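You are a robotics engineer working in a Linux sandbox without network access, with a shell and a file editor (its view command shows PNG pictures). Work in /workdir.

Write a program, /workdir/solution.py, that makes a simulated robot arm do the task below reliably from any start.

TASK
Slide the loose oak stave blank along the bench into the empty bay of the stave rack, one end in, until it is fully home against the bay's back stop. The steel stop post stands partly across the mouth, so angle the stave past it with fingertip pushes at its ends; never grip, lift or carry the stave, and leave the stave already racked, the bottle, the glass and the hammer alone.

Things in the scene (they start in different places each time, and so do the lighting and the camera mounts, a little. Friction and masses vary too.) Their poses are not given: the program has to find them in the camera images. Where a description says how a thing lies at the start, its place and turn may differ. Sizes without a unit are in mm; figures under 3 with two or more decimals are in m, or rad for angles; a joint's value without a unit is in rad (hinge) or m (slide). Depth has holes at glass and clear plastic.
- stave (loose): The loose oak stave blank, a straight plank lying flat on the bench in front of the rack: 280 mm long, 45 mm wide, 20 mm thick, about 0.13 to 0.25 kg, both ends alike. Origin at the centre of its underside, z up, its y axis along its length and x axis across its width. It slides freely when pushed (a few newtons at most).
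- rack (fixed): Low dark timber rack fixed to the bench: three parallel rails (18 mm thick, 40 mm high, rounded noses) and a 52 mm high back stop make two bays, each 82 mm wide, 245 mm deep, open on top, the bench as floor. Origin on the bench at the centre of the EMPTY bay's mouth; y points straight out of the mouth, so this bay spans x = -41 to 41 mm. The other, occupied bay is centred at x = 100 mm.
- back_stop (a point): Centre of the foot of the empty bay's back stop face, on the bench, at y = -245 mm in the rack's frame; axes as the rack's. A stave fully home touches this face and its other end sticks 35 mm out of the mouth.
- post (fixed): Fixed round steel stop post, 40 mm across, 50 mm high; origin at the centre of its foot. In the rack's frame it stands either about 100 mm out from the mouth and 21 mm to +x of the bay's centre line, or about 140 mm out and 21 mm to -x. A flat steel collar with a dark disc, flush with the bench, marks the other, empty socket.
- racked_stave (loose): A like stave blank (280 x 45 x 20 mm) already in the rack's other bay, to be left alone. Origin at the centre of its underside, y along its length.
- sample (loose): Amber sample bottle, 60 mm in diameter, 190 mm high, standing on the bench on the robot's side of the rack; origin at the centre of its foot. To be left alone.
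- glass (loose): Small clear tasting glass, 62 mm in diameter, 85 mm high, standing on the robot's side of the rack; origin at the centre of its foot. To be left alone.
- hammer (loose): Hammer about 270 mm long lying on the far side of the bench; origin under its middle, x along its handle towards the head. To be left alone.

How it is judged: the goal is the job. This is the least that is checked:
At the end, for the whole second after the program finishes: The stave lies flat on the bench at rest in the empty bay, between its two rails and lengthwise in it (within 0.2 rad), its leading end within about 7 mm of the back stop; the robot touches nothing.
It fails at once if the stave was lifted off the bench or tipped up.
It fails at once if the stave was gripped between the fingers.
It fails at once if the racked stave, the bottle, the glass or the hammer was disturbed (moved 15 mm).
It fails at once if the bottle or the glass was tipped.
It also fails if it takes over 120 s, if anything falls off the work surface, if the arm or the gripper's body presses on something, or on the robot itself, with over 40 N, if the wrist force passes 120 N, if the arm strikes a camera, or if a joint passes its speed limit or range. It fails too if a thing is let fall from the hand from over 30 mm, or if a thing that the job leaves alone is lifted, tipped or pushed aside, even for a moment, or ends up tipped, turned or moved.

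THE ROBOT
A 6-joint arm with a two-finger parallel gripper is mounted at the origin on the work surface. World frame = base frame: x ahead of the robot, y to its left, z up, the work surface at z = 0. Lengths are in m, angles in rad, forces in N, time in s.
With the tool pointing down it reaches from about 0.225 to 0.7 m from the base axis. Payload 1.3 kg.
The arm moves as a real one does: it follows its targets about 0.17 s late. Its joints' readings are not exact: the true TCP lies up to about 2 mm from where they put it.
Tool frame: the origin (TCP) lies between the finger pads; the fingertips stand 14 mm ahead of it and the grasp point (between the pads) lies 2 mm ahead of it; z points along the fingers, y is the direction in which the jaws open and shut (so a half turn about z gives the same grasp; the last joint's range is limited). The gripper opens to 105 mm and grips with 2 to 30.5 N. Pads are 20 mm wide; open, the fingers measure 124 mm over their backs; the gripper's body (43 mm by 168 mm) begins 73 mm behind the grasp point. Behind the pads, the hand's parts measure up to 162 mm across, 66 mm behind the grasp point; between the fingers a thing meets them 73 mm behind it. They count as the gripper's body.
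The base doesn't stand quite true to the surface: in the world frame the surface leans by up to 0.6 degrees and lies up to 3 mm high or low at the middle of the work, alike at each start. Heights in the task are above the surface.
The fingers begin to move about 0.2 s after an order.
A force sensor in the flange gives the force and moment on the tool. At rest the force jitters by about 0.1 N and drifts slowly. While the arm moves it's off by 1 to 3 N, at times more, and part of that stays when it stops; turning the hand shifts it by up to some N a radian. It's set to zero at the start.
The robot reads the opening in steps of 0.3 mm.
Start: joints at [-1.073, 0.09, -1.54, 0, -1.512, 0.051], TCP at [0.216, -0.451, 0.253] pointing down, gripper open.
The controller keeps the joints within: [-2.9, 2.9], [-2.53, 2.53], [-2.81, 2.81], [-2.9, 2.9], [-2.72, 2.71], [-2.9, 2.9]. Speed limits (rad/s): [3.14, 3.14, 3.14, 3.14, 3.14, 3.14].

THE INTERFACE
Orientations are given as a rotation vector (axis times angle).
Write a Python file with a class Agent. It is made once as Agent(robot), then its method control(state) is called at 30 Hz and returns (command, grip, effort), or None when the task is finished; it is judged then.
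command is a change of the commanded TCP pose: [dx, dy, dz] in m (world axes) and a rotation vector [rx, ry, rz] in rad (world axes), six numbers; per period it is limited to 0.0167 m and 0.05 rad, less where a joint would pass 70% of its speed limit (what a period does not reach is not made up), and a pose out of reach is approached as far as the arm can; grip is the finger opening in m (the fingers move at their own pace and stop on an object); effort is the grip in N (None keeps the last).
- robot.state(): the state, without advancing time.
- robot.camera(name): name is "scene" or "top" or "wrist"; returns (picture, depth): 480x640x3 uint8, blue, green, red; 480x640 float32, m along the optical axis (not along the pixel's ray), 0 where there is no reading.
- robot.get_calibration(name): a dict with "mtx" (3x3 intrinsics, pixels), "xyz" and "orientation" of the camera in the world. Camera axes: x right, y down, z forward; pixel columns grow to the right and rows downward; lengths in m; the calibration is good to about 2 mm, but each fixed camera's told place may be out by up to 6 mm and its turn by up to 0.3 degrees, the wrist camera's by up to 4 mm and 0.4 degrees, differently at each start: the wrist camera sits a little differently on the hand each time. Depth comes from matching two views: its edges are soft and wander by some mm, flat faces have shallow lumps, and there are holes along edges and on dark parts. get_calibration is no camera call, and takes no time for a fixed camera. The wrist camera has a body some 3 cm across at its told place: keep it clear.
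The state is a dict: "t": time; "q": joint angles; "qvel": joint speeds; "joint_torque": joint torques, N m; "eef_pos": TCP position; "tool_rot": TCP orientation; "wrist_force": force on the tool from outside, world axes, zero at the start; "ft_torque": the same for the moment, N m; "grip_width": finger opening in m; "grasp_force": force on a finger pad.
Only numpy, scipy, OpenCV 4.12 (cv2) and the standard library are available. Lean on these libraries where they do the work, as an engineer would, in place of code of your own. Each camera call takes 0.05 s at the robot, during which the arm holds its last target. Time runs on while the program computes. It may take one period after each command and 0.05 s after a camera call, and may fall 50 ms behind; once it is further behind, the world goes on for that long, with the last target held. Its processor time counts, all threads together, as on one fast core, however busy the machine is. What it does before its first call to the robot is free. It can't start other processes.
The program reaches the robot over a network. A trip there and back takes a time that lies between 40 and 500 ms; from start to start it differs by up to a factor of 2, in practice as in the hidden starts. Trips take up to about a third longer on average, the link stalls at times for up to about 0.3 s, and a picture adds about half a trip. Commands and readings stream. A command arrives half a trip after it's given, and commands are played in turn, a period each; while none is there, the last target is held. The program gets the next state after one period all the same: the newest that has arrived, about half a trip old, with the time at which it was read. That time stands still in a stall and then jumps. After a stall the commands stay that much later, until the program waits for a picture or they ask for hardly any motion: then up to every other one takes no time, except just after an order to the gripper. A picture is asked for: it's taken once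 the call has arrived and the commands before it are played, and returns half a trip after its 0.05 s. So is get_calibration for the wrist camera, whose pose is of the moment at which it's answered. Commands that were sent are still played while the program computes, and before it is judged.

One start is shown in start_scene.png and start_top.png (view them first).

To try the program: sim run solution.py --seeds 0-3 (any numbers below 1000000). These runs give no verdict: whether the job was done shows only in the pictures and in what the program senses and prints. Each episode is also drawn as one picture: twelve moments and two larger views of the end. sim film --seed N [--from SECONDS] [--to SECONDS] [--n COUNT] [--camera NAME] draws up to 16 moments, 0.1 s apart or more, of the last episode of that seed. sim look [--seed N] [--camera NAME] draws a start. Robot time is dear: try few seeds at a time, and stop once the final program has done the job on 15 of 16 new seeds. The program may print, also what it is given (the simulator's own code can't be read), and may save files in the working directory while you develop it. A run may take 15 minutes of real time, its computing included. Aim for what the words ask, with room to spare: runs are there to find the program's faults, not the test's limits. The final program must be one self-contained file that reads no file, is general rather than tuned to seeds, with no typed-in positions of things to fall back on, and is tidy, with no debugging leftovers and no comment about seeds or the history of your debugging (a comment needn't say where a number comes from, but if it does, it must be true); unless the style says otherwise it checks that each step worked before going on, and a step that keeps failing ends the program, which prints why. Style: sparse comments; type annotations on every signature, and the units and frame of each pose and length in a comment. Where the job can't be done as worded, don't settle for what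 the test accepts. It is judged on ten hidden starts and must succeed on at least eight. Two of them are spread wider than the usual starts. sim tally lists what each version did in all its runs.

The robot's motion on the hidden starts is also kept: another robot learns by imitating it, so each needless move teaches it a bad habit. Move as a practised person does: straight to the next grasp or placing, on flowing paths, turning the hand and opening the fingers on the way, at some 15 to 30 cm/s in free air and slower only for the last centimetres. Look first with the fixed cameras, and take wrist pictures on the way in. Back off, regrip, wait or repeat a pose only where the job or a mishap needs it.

View /workdir/start_scene.png

View /workdir/start_top.png

```bash
cd /workdir; ls -la; sim --help; sim run --help; sim look --help; sim film --help; nproc; python3 -V
```

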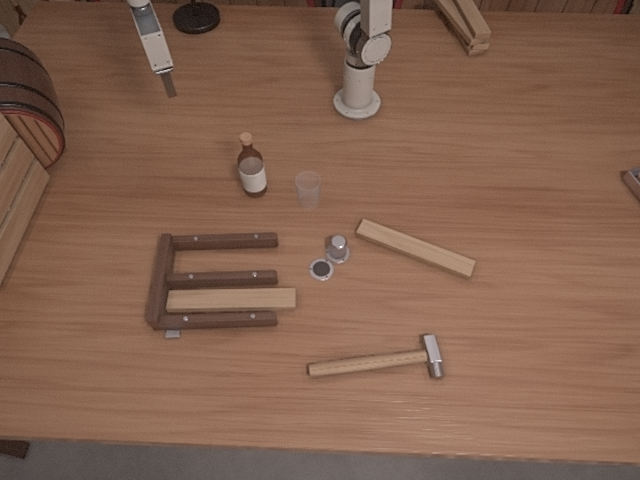

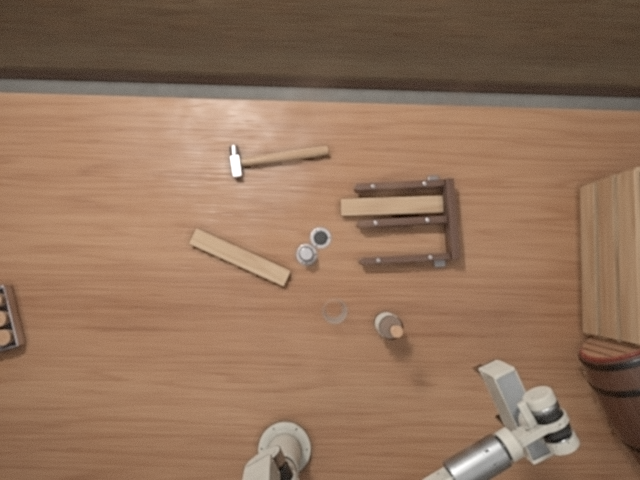

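```text
total 772
drwxr-xr-x  3 agent agent   4096 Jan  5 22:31 .
drwxr-xr-x 23 root  root    4096 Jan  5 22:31 ..
drwxr-xr-x  2 agent agent   4096 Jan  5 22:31 pics
-rw-r--r--  1 agent agent 377560 Jan  1  1970 start_scene.png
-rw-r--r--  1 agent agent 393469 Jan  1  1970 start_top.png
usage: sim [-h] {run,look,film,tally} ...

positional arguments:
  {run,look,film,tally}

options:
  -h, --help            show this help message and exit
usage: sim run [-h] [--seeds SEEDS] [--film] program

positional arguments:
  program

options:
  -h, --help     show this help message and exit
  --seeds SEEDS
  --film
usage: sim look [-h] [--seed SEED] [--camera CAMERA]

options:
  -h, --help       show this help message and exit
  --seed SEED
  --camera CAMERA
usage: sim film [-h] [--seed SEED] [--from START] [--to STOP] [--n N]
                [--camera CAMERA]

options:
  -h, --help       show this help message and exit
  --seed SEED
  --from START
  --to STOP
  --n N
  --camera CAMERA
4
Python 3.13.15
```

```bash
cd /workdir; for s in 1 2 3 4 5 6 7 8 9 10 11 12; do sim look --seed $s --camera top; done; sim look --seed 1 --camera wrist; ls pics; python3 -c "import cv2, scipy, numpy; print(cv2.__version__, scipy.__version__, numpy.__version__)"; pip list 2>/dev/null
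```

```text
picture: /workdir/pics/look_1.png
picture: /workdir/pics/look_2.png
picture: /workdir/pics/look_3.png
picture: /workdir/pics/look_4.png
picture: /workdir/pics/look_5.png
picture: /workdir/pics/look_6.png
picture: /workdir/pics/look_7.png
picture: /workdir/pics/look_8.png
picture: /workdir/pics/look_9.png
picture: /workdir/pics/look_10.png
picture: /workdir/pics/look_11.png
picture: /workdir/pics/look_12.png
picture: /workdir/pics/look_13.png
look_1.png
look_10.png
look_11.png
look_12.png
look_13.png
look_2.png
look_3.png
look_4.png
look_5.png
look_6.png
look_7.png
look_8.png
look_9.png
4.12.0 1.16.1 2.3.5
```

```bash
cd /workdir; python3 -c "
import cv2,numpy as np
im=[cv2.imread(f'pics/look_{i}.png') for i in range(1,13)]
print(im[0].shape)
im=[i[60:480,80:600] for i in im]
cv2.imwrite('m.png',np.vstack([np.hstack(im[i:i+3]) for i in range(0,12,3)]))"
```

View /workdir/m.png

View /workdir/pics/look_13.png

```text
(480, 640, 3)
```

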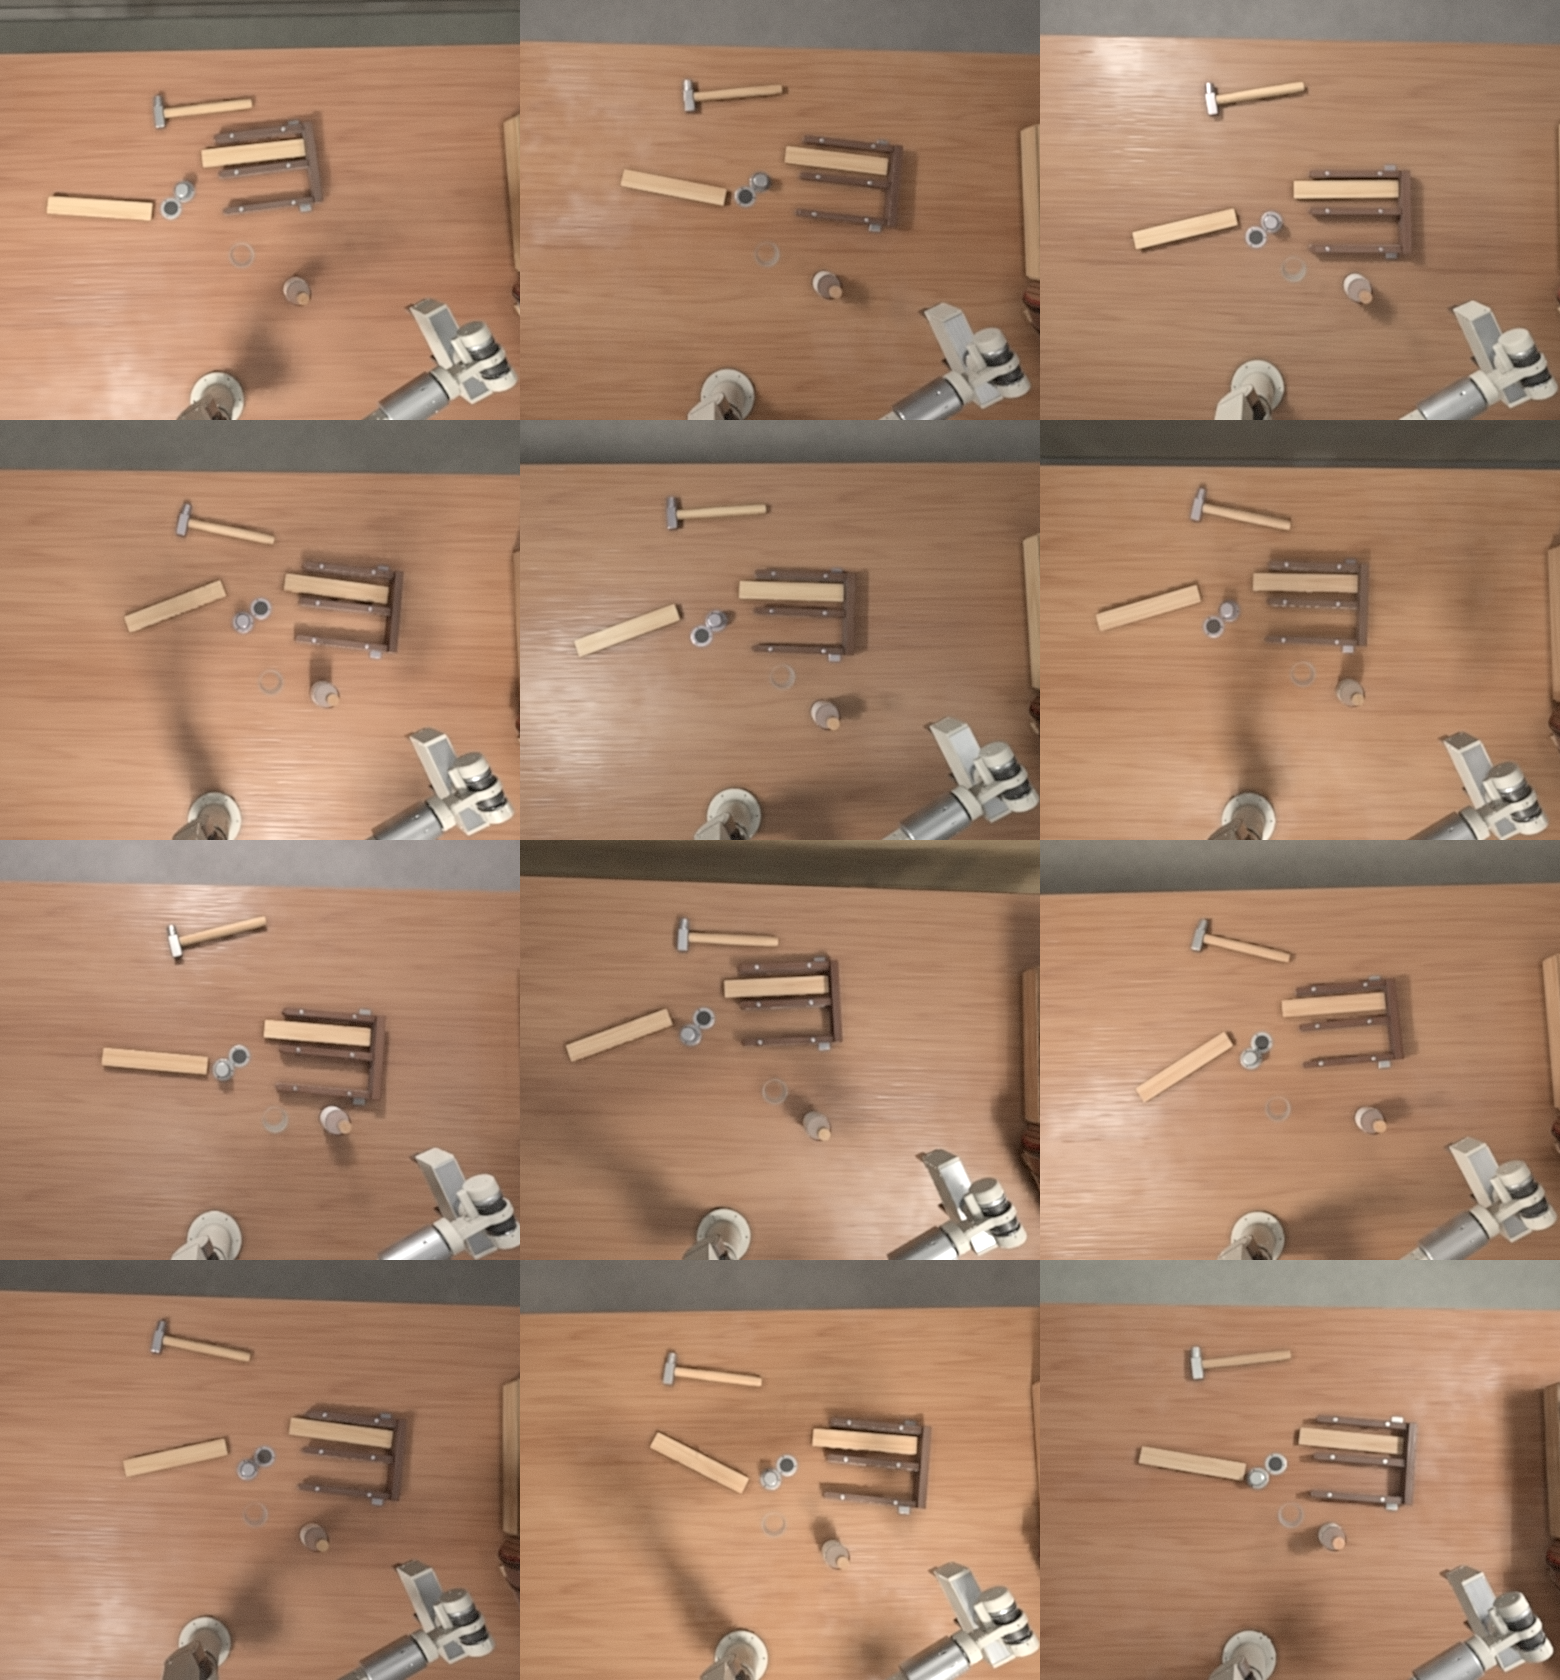

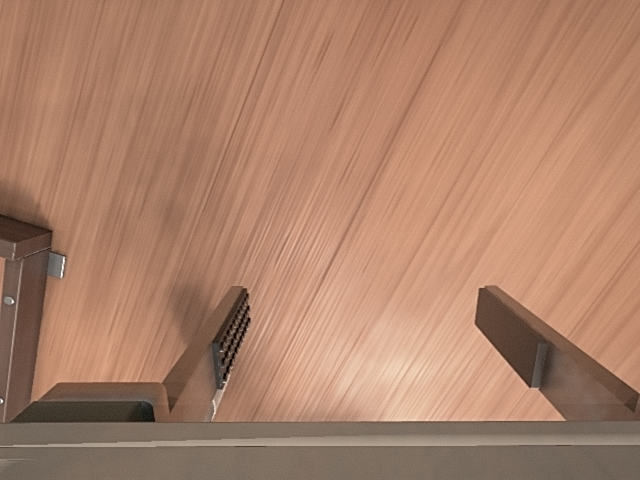

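```bash
cd /workdir; mkdir -p data; cat > grab.py <<'E'
import numpy as np, pickle, time
class Agent:
    def __init__(s, robot): s.r=robot
    def control(s, st):
        d={'state':st}
        for n in ('top','scene','wrist'):
            d[n]=(*s.r.camera(n), s.r.get_calibration(n))
            print(n, s.r.state()['t'], {k:np.round(v,4).tolist() for k,v in d[n][2].items()})
        print(st)
        pickle.dump(d,open(f'/workdir/data/g_{time.time_ns()}.pkl','wb'))
        return None
E
sim run grab.py --seeds 1-6; ls data pics
```

```text
seed 1: ran (2.48 s)
  peaks (forces smoothed over 0.04 s; joint_speed as a share of its limit): {'wrist_N': 0.02, 'joint_speed': 0.0}
  printed:
    top 0.2333 {'mtx': [[436.338, 0.0, 325.6874], [0.0, 436.338, 243.7495], [0.0, 0.0, 1.0]], 'xyz': [0.4376, -0.0735, 1.1904], 'orientation': [-2.1487, 2.1921, -0.1134]}
    scene 0.5417 {'mtx': [[457.2867, 0.0, 320.9562], [0.0, 457.2867, 244.8331], [0.0, 0.0, 1.0]], 'xyz': [1.0825, -0.0732, 0.9287], 'orientation': [-1.9274, -1.9128, 0.5195]}
    wrist 1.0917 {'mtx': [[338.0221, 0.0, 322.8167], [0.0, 338.0221, 239.3615], [0.0, 0.0, 1.0]], 'xyz': [0.2644, -0.5052, 0.3821], 'orientation': [0.678, -2.9784, -0.4066]}
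    {'t': 0.0, 'q': array([-1.07350025e+00,  9.09477959e-02, -1.54188310e+00,  1.14867489e-04,
           -1.51149843e+00,  5.05007073e-02]), 'qvel': array([-0.00035505,  0.00071122, -0.00188851, -0.00055575,  0.0037768 ,
            0.00285538]), 'joint_torque': array([ 0.02782891, -9.24216909,  8.25934162, -0.35180833,  0.01753963,
            0.02113206]), 'eef_pos': array([ 0.21577273, -0.45034275,  0.25119862]), 'tool_rot': array([-2.65716101,  1.67333306,  0.00365872]), 'wrist_force': array([0., 0., 0.]), 'ft_torque': array([0.01228601, 0.0081902 , 0.0046295 ]), 'grasp_force': 0.0, 'grip_width': 0.105225}
seed 2: ran (3.06 s)
  peaks (forces smoothed over 0.04 s; joint_speed as a share of its limit): {'wrist_N': 0.02, 'joint_speed': 0.0}
  printed:
    top 0.3417 {'mtx': [[436.338, 0.0, 325.6874], [0.0, 436.338, 243.7495], [0.0, 0.0, 1.0]], 'xyz': [0.449, -0.0565, 1.1956], 'orientation': [-2.2031, 2.1682, -0.1387]}
    scene 0.825 {'mtx': [[457.2867, 0.0, 320.9562], [0.0, 457.2867, 244.8331], [0.0, 0.0, 1.0]], 'xyz': [1.0989, -0.0455, 0.9528], 'orientation': [-1.8838, -1.9889, 0.5484]}
    wrist 1.6 {'mtx': [[338.0221, 0.0, 322.8167], [0.0, 338.0221, 239.3615], [0.0, 0.0, 1.0]], 'xyz': [0.2644, -0.5052, 0.3821], 'orientation': [0.678, -2.9784, -0.4066]}
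    {'t': 0.0, 'q': array([-1.07349812e+00,  9.09478501e-02, -1.54188208e+00,  1.16295665e-04,
           -1.51150015e+00,  5.05019773e-02]), 'qvel': array([-0.00076916, -0.00136207,  0.00305887,  0.00078058,  0.00216776,
           -0.00248384]), 'joint_torque': array([ 2.29889990e-02, -9.26217405e+00,  8.24722228e+00, -3.55631105e-01,
           -5.47965296e-03, -1.63498523e-02]), 'eef_pos': array([ 0.21577395, -0.45034196,  0.25119902]), 'tool_rot': array([-2.6571603 ,  1.67333118,  0.00365867]), 'wrist_force': array([0., 0., 0.]), 'ft_torque': array([-0.0001886 ,  0.00178489,  0.00134597]), 'grasp_force': 0.0, 'grip_width': 0.105225}
seed 3: ran (3.19 s)
  peaks (forces smoothed over 0.04 s; joint_speed as a share of its limit): {'wrist_N': 0.02, 'joint_speed': 0.0}
  printed:
    top 0.3583 {'mtx': [[436.338, 0.0, 325.6874], [0.0, 436.338, 243.7495], [0.0, 0.0, 1.0]], 'xyz': [0.462, -0.0733, 1.1967], 'orientation': [-2.2104, 2.1595, -0.0677]}
    scene 0.875 {'mtx': [[457.2867, 0.0, 320.9562], [0.0, 457.2867, 244.8331], [0.0, 0.0, 1.0]], 'xyz': [1.0982, -0.061, 0.9541], 'orientation': [-1.8986, -1.9698, 0.5365]}
    wrist 1.7417 {'mtx': [[338.0221, 0.0, 322.8167], [0.0, 338.0221, 239.3615], [0.0, 0.0, 1.0]], 'xyz': [0.2644, -0.5052, 0.3821], 'orientation': [0.678, -2.9784, -0.4066]}
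    {'t': 0.0, 'q': array([-1.07349965e+00,  9.09475653e-02, -1.54188366e+00,  1.16115757e-04,
           -1.51149630e+00,  5.04998731e-02]), 'qvel': array([-0.00131603,  0.00178501,  0.00131058,  0.0014416 , -0.00050037,
           -0.00170402]), 'joint_torque': array([ 3.99423776e-03, -9.29578436e+00,  8.24210946e+00, -3.30169814e-01,
            5.22976245e-03, -3.25660436e-03]), 'eef_pos': array([ 0.21577349, -0.45034281,  0.25119843]), 'tool_rot': array([-2.65716197,  1.67333116,  0.0036553 ]), 'wrist_force': array([0., 0., 0.]), 'ft_torque': array([-0.00967209,  0.00151492,  0.00737328]), 'grasp_force': 0.0, 'grip_width': 0.105225}
seed 4: ran (3.06 s)
  peaks (forces smoothed over 0.04 s; joint_speed as a share of its limit): {'wrist_N': 0.02, 'joint_speed': 0.0}
  printed:
    top 0.3667 {'mtx': [[436.338, 0.0, 325.6874], [0.0, 436.338, 243.7495], [0.0, 0.0, 1.0]], 'xyz': [0.4386, -0.0866, 1.1938], 'orientation': [-2.1748, 2.1499, -0.1018]}
    scene 0.7917 {'mtx': [[457.2867, 0.0, 320.9562], [0.0, 457.2867, 244.8331], [0.0, 0.0, 1.0]], 'xyz': [1.0957, -0.0359, 0.9537], 'orientation': [-1.8914, -1.9444, 0.5557]}
    wrist 1.6 {'mtx': [[338.0221, 0.0, 322.8167], [0.0, 338.0221, 239.3615], [0.0, 0.0, 1.0]], 'xyz': [0.2644, -0.5052, 0.3821], 'orientation': [0.678, -2.9784, -0.4066]}
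    {'t': 0.0, 'q': array([-1.07349988e+00,  9.09478626e-02, -1.54188253e+00,  1.17385146e-04,
           -1.51149810e+00,  5.04997652e-02]), 'qvel': array([-8.21788971e-05,  9.12183891e-04,  2.64028736e-06, -1.89980991e-03,
           -1.37704085e-03,  7.47810972e-04]), 'joint_torque': array([ 0.01903111, -9.27978273,  8.2420078 , -0.34663122, -0.02577586,
           -0.01242113]), 'eef_pos': array([ 0.21577362, -0.45034257,  0.25119877]), 'tool_rot': array([-2.65716048,  1.67333057,  0.00365565]), 'wrist_force': array([0., 0., 0.]), 'ft_torque': array([ 0.00171575, -0.00320903,  0.01501668]), 'grasp_force': 0.0, 'grip_width': 0.105225}
seed 5: ran (2.76 s)
  peaks (forces smoothed over 0.04 s; joint_speed as a share of its limit): {'wrist_N': 0.02, 'joint_speed': 0.0}
  printed:
    top 0.4417 {'mtx': [[436.338, 0.0, 325.6874], [0.0, 436.338, 243.7495], [0.0, 0.0, 1.0]], 'xyz': [0.4475, -0.0617, 1.1814], 'orientation': [-2.1706, 2.2041, -0.1202]}
    scene 0.7833 {'mtx': [[457.2867, 0.0, 320.9562], [0.0, 457.2867, 244.8331], [0.0, 0.0, 1.0]], 'xyz': [1.086, -0.0639, 0.953], 'orientation': [-1.8822, -1.9849, 0.5189]}
    wrist 1.325 {'mtx': [[338.0221, 0.0, 322.8167], [0.0, 338.0221, 239.3615], [0.0, 0.0, 1.0]], 'xyz': [0.2644, -0.5052, 0.3821], 'orientation': [0.678, -2.9784, -0.4066]}
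    {'t': 0.0, 'q': array([-1.07349953e+00,  9.09461839e-02, -1.54188294e+00,  1.13701554e-04,
           -1.51149780e+00,  5.04977760e-02]), 'qvel': array([ 1.18308946e-03,  3.63045287e-03, -6.71766990e-04, -3.38140325e-03,
            1.17908306e-03, -9.43087675e-05]), 'joint_torque': array([ 0.02127595, -9.32137749,  8.21927641, -0.33617101, -0.03186702,
            0.01056378]), 'eef_pos': array([ 0.21577286, -0.4503429 ,  0.25119954]), 'tool_rot': array([-2.65716598,  1.67332929,  0.00365633]), 'wrist_force': array([0., 0., 0.]), 'ft_torque': array([-0.01445192, -0.0050829 , -0.00123295]), 'grasp_force': 0.0, 'grip_width': 0.105225}
seed 6: ran (3.23 s)
  peaks (forces smoothed over 0.04 s; joint_speed as a share of its limit): {'wrist_N': 0.02, 'joint_speed': 0.0}
  printed:
    top 0.3667 {'mtx': [[436.338, 0.0, 325.6874], [0.0, 436.338, 243.7495], [0.0, 0.0, 1.0]], 'xyz': [0.4747, -0.0877, 1.184], 'orientation': [-2.2001, 2.1718, -0.0901]}
    scene 0.8167 {'mtx': [[457.2867, 0.0, 320.9562], [0.0, 457.2867, 244.8331], [0.0, 0.0, 1.0]], 'xyz': [1.0813, -0.0574, 0.9596], 'orientation': [-1.919, -1.9462, 0.519]}
    wrist 1.7583 {'mtx': [[338.0221, 0.0, 322.8167], [0.0, 338.0221, 239.3615], [0.0, 0.0, 1.0]], 'xyz': [0.2644, -0.5052, 0.3821], 'orientation': [0.678, -2.9784, -0.4066]}
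    {'t': 0.0, 'q': array([-1.07350197e+00,  9.09459239e-02, -1.54188300e+00,  1.15436592e-04,
           -1.51150068e+00,  5.05017041e-02]), 'qvel': array([-0.00151442,  0.00298887,  0.00119181, -0.00216201, -0.00090821,
            0.00099555]), 'joint_torque': array([ 0.01197403, -9.28217808,  8.24572071, -0.32536337,  0.01624007,
            0.01014615]), 'eef_pos': array([ 0.21577179, -0.45034249,  0.25119958]), 'tool_rot': array([-2.65715817,  1.67333639,  0.00365866]), 'wrist_force': array([0., 0., 0.]), 'ft_torque': array([ 0.00178751, -0.00967145,  0.00666882]), 'grasp_force': 0.0, 'grip_width': 0.105225}
6 run
data:
g_1799188553530825609.pkl
g_1799188553619379056.pkl
g_1799188553735709893.pkl
g_1799188553823241132.pkl
g_1799188559790353230.pkl
g_1799188560172416460.pkl

pics:
look_1.png
look_10.png
look_11.png
look_12.png
look_13.png
look_2.png
look_3.png
look_4.png
look_5.png
look_6.png
look_7.png
look_8.png
look_9.png
```

```bash
cd /workdir; cat > v1.py <<'E'
import numpy as np, pickle, glob, cv2
from scipy.spatial.transform import Rotation as R
def cloud(dep,c):
    K=np.array(c['mtx']);v,u=np.mgrid[:480,:640]
    p=np.stack([(u-K[0,2])/K[0,0]*dep,(v-K[1,2])/K[1,1]*dep,dep],-1)
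    return p@R.from_rotvec(c['orientation']).as_matrix().T+c['xyz']
rows=[]
for f in sorted(glob.glob('data/g_*'))[:6]:
    d=pickle.load(open(f,'rb'))
    row=[]
    for n in('top','scene'):
        im,dep,c=d[n];P=cloud(dep,c)
        m=(dep>0)&(P[...,0]>.15)&(P[...,0]<.8)&(abs(P[...,1])<.5)&(abs(P[...,2])<.02)
        q=P[m]
        for i in range(3):
            A=np.c_[q[:,:2]-[.45,0],np.ones(len(q))];co=np.linalg.lstsq(A,q[:,2],rcond=None)[0];r=q[:,2]-A@co;q=q[abs(r)<2.5*r.std()]
        print(n,co.round(4),r.std())
        h=P[...,2]-(P[...,:2]-[.45,0])@co[:2]-co[2]
        v=cv2.applyColorMap(np.clip((h+.01)/.07*255,0,255).astype('u1'),cv2.COLORMAP_TURBO);v[dep==0]=0
        row.append(cv2.resize(v[120:400,100:540],None,fx=2,fy=2,interpolation=0))
    rows.append(np.hstack(row))
    st=d['state'];c=d['wrist'][2];T=R.from_rotvec(st['tool_rot'])
print(T.as_matrix(),T.inv().apply(c['xyz']-st['eef_pos']),(T.inv()*R.from_rotvec(c['orientation'])).as_matrix())
cv2.imwrite('m.png',np.vstack(rows[:3]))
E
python3 v1.py
```

View /workdir/m.png

```text
top [ 0.0024  0.0006 -0.0052] 0.0026244700818916886
scene [ 0.0043 -0.0016 -0.0073] 0.002221456200278191
top [ 0.0058 -0.0041 -0.0013] 0.0025332056628549963
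scene [ 0.0035  0.0008 -0.008 ] 0.0022230159880095284
top [ 0.001  -0.0054 -0.0051] 0.0025947303862905815
scene [ 0.0004 -0.0037  0.0009] 0.0020778020235204036
top [ 0.0022 -0.0081  0.0003] 0.0025362163040389967
scene [ 0.0041 -0.0064 -0.0035] 0.0021558420641392658
top [ 0.0024 -0.0036 -0.0043] 0.0024937061196308088
scene [-0.0002 -0.0065 -0.0008] 0.00213884931676153
top [ 0.0034 -0.0087 -0.0056] 0.002535446514942735
scene [ 0.0048 -0.0045 -0.0015] 0.002100764698968425
[[ 4.32067290e-01 -9.01840566e-01 -1.20437841e-03]
 [-9.01837210e-01 -4.32068968e-01  2.46040286e-03]
 [-2.73926565e-03  2.30936699e-05 -9.99996248e-01]] [ 0.07006762 -0.02012824 -0.13105203] [[ 8.42069137e-04 -9.64137376e-01 -2.65402357e-01]
 [ 9.99999644e-01  8.24077356e-04  1.79143315e-04]
 [ 4.59933064e-05 -2.65402413e-01  9.64137727e-01]]
```

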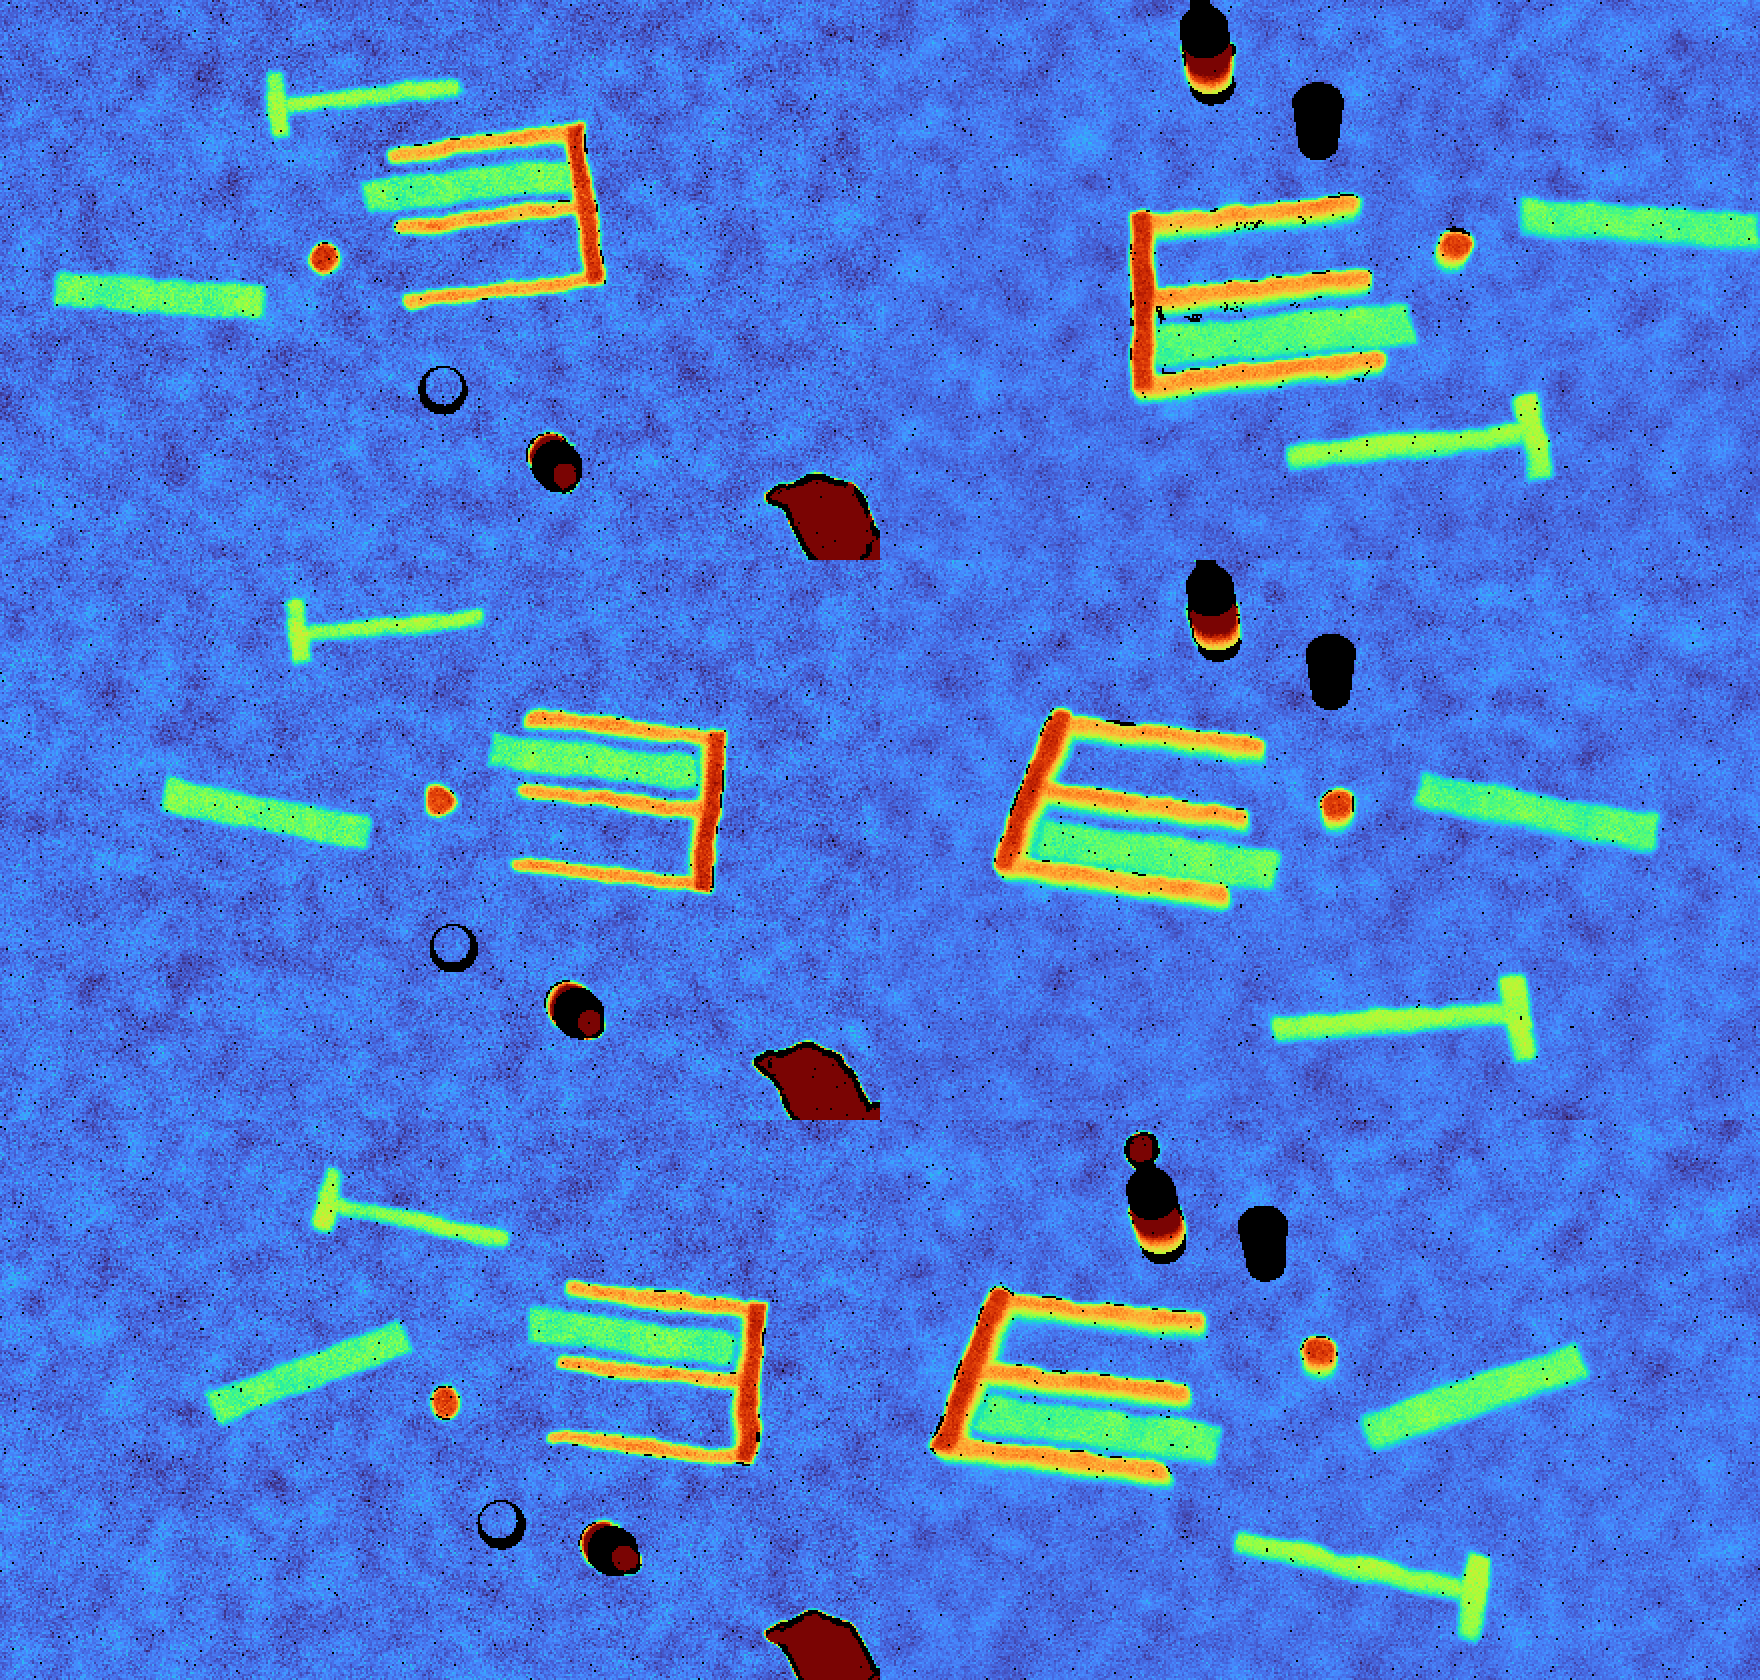

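```bash
cd /workdir; cat > v2.py <<'E'
import numpy as np, pickle, glob, cv2
from scipy.spatial.transform import Rotation as R
def cloud(dep,c):
    K=np.array(c['mtx']);v,u=np.mgrid[:480,:640]
    p=np.stack([(u-K[0,2])/K[0,0]*dep,(v-K[1,2])/K[1,1]*dep,dep],-1)
    return p@R.from_rotvec(c['orientation']).as_matrix().T+c['xyz']
rows=[]
for f in sorted(glob.glob('data/g_*'))[:6]:
    d=pickle.load(open(f,'rb'))
    st=d['state'];im,dep,c=d['wrist'];T=R.from_rotvec(st['tool_rot'])
    P=(cloud(dep,c)-st['eef_pos'])@T.as_matrix()
    v=cv2.applyColorMap(np.clip((P[...,2]+.08)/.12*255,0,255).astype('u1'),cv2.COLORMAP_TURBO);v[dep==0]=0
    rows.append(np.hstack([im[200:],v[200:]]))
    for s in(1,-1):
        m=(dep>0)&(abs(P[...,2]+.005)<.02)&(P[...,1]*s>0)
        if m.sum(): print(s,m.sum(),(np.percentile(P[m],[2,50,98],axis=0).T*1000).round(1).tolist())
cv2.imwrite('m.png',np.vstack(rows))
E
python3 v2.py
```

View /workdir/m.png

```text
1 3056 [[-18.8, 3.3, 9.6], [49.8, 50.8, 73.7], [-24.5, -11.1, 9.7]]
-1 1804 [[-18.2, 6.3, 9.3], [-68.0, -54.9, -53.4], [-24.5, -11.1, 10.6]]
1 3176 [[-19.0, 1.2, 7.6], [53.4, 54.3, 73.6], [-24.5, -10.3, 10.8]]
-1 1737 [[-27.9, 5.6, 7.9], [-62.6, -52.0, -50.5], [-24.6, -10.8, 12.1]]
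1 3307 [[-12.7, 5.7, 11.9], [52.8, 53.7, 68.9], [-24.5, -9.6, 12.8]]
-1 1792 [[-16.3, 8.7, 11.5], [-66.5, -52.3, -50.9], [-24.5, -10.5, 12.2]]
1 3127 [[-13.8, 4.7, 11.3], [52.8, 53.8, 70.4], [-24.5, -10.8, 9.4]]
-1 1645 [[-15.7, 8.7, 11.0], [-67.0, -52.3, -50.6], [-24.6, -11.8, 10.2]]
1 3259 [[-11.3, 7.1, 13.6], [53.4, 54.4, 70.5], [-24.4, -9.8, 11.4]]
-1 1743 [[-10.5, 10.9, 13.9], [-70.3, -51.4, -50.1], [-24.5, -10.1, 11.1]]
1 3041 [[-14.4, 4.0, 10.7], [54.1, 55.2, 72.2], [-24.5, -11.1, 8.6]]
-1 1621 [[-17.5, 7.7, 10.5], [-64.3, -51.5, -50.0], [-24.5, -10.5, 9.6]]
```

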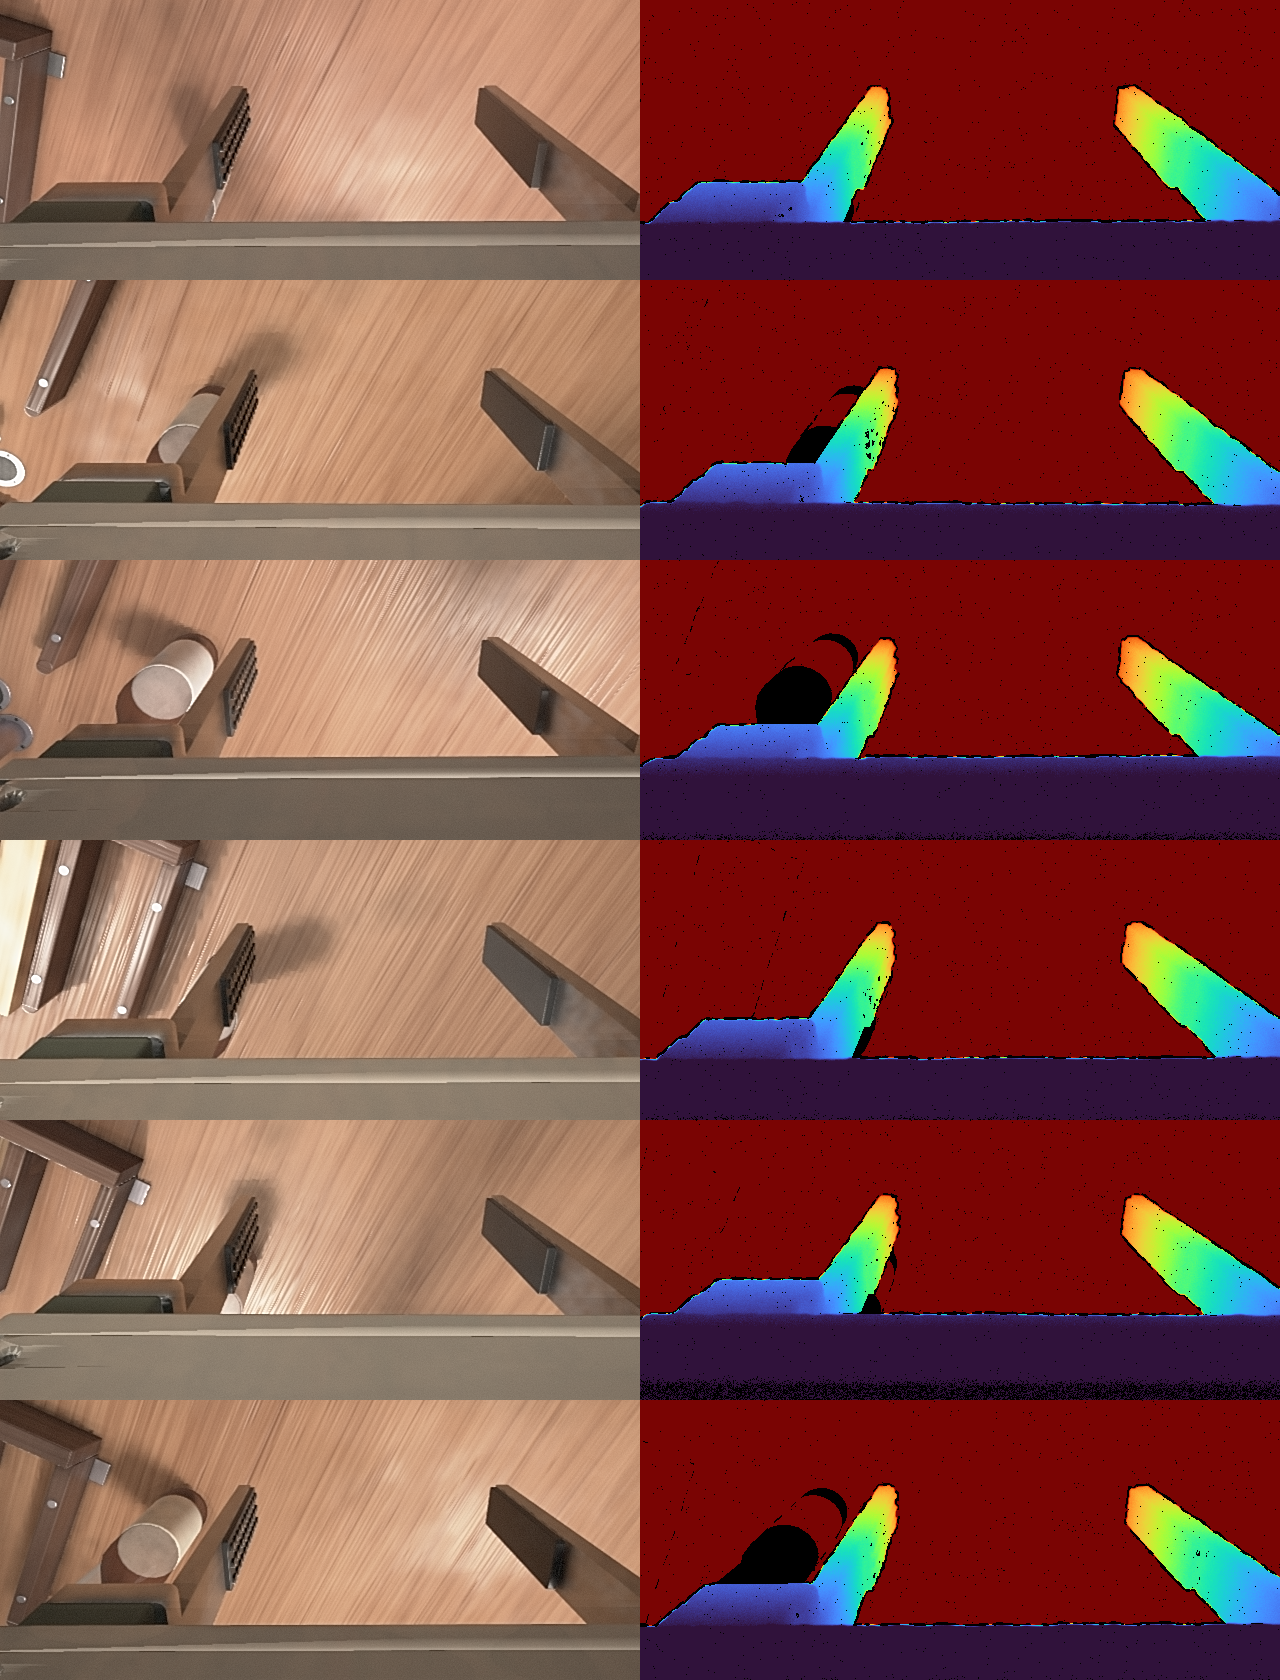

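```bash
cd /workdir; cat > v3.py <<'E'
exec(open('v2.py').read().split('rows=[]')[0])
rows=[]
for f in sorted(glob.glob('data/g_*'))[2:4]:
    d=pickle.load(open(f,'rb'))
    st=d['state'];im,dep,c=d['wrist'];T=R.from_rotvec(st['tool_rot'])
    P=(cloud(dep,c)-st['eef_pos'])@T.as_matrix()*1000
    q=P[(dep>0)&(P[...,2]<30)]
    o=np.full((700,1600,3),255,'u1');s=6
    for g in range(-100,101,10):
        cv2.line(o,(600+g*s,0),(600+g*s,700),(200,200,200));cv2.line(o,(0,560+g*s),(1600,560+g*s),(200,200,200))
        cv2.putText(o,str(g),(600+g*s,690),0,.4,(0,0,255));cv2.putText(o,str(g),(0,560+g*s),0,.4,(0,0,255))
        if abs(g)<=30: cv2.line(o,(1400+g*s,0),(1400+g*s,700),(200,200,200));cv2.putText(o,str(g),(1400+g*s,690),0,.4,(0,0,255))
    for x,y,z in q:
        cv2.circle(o,(int(600+y*s),int(560+z*s)),0,(0,0,0));cv2.circle(o,(int(1400+x*s),int(560+z*s)),0,(255,0,0) if y>0 else (0,150,0))
    rows.append(o)
cv2.imwrite('m.png',np.vstack(rows))
E
python3 v3.py
```

View /workdir/m.png

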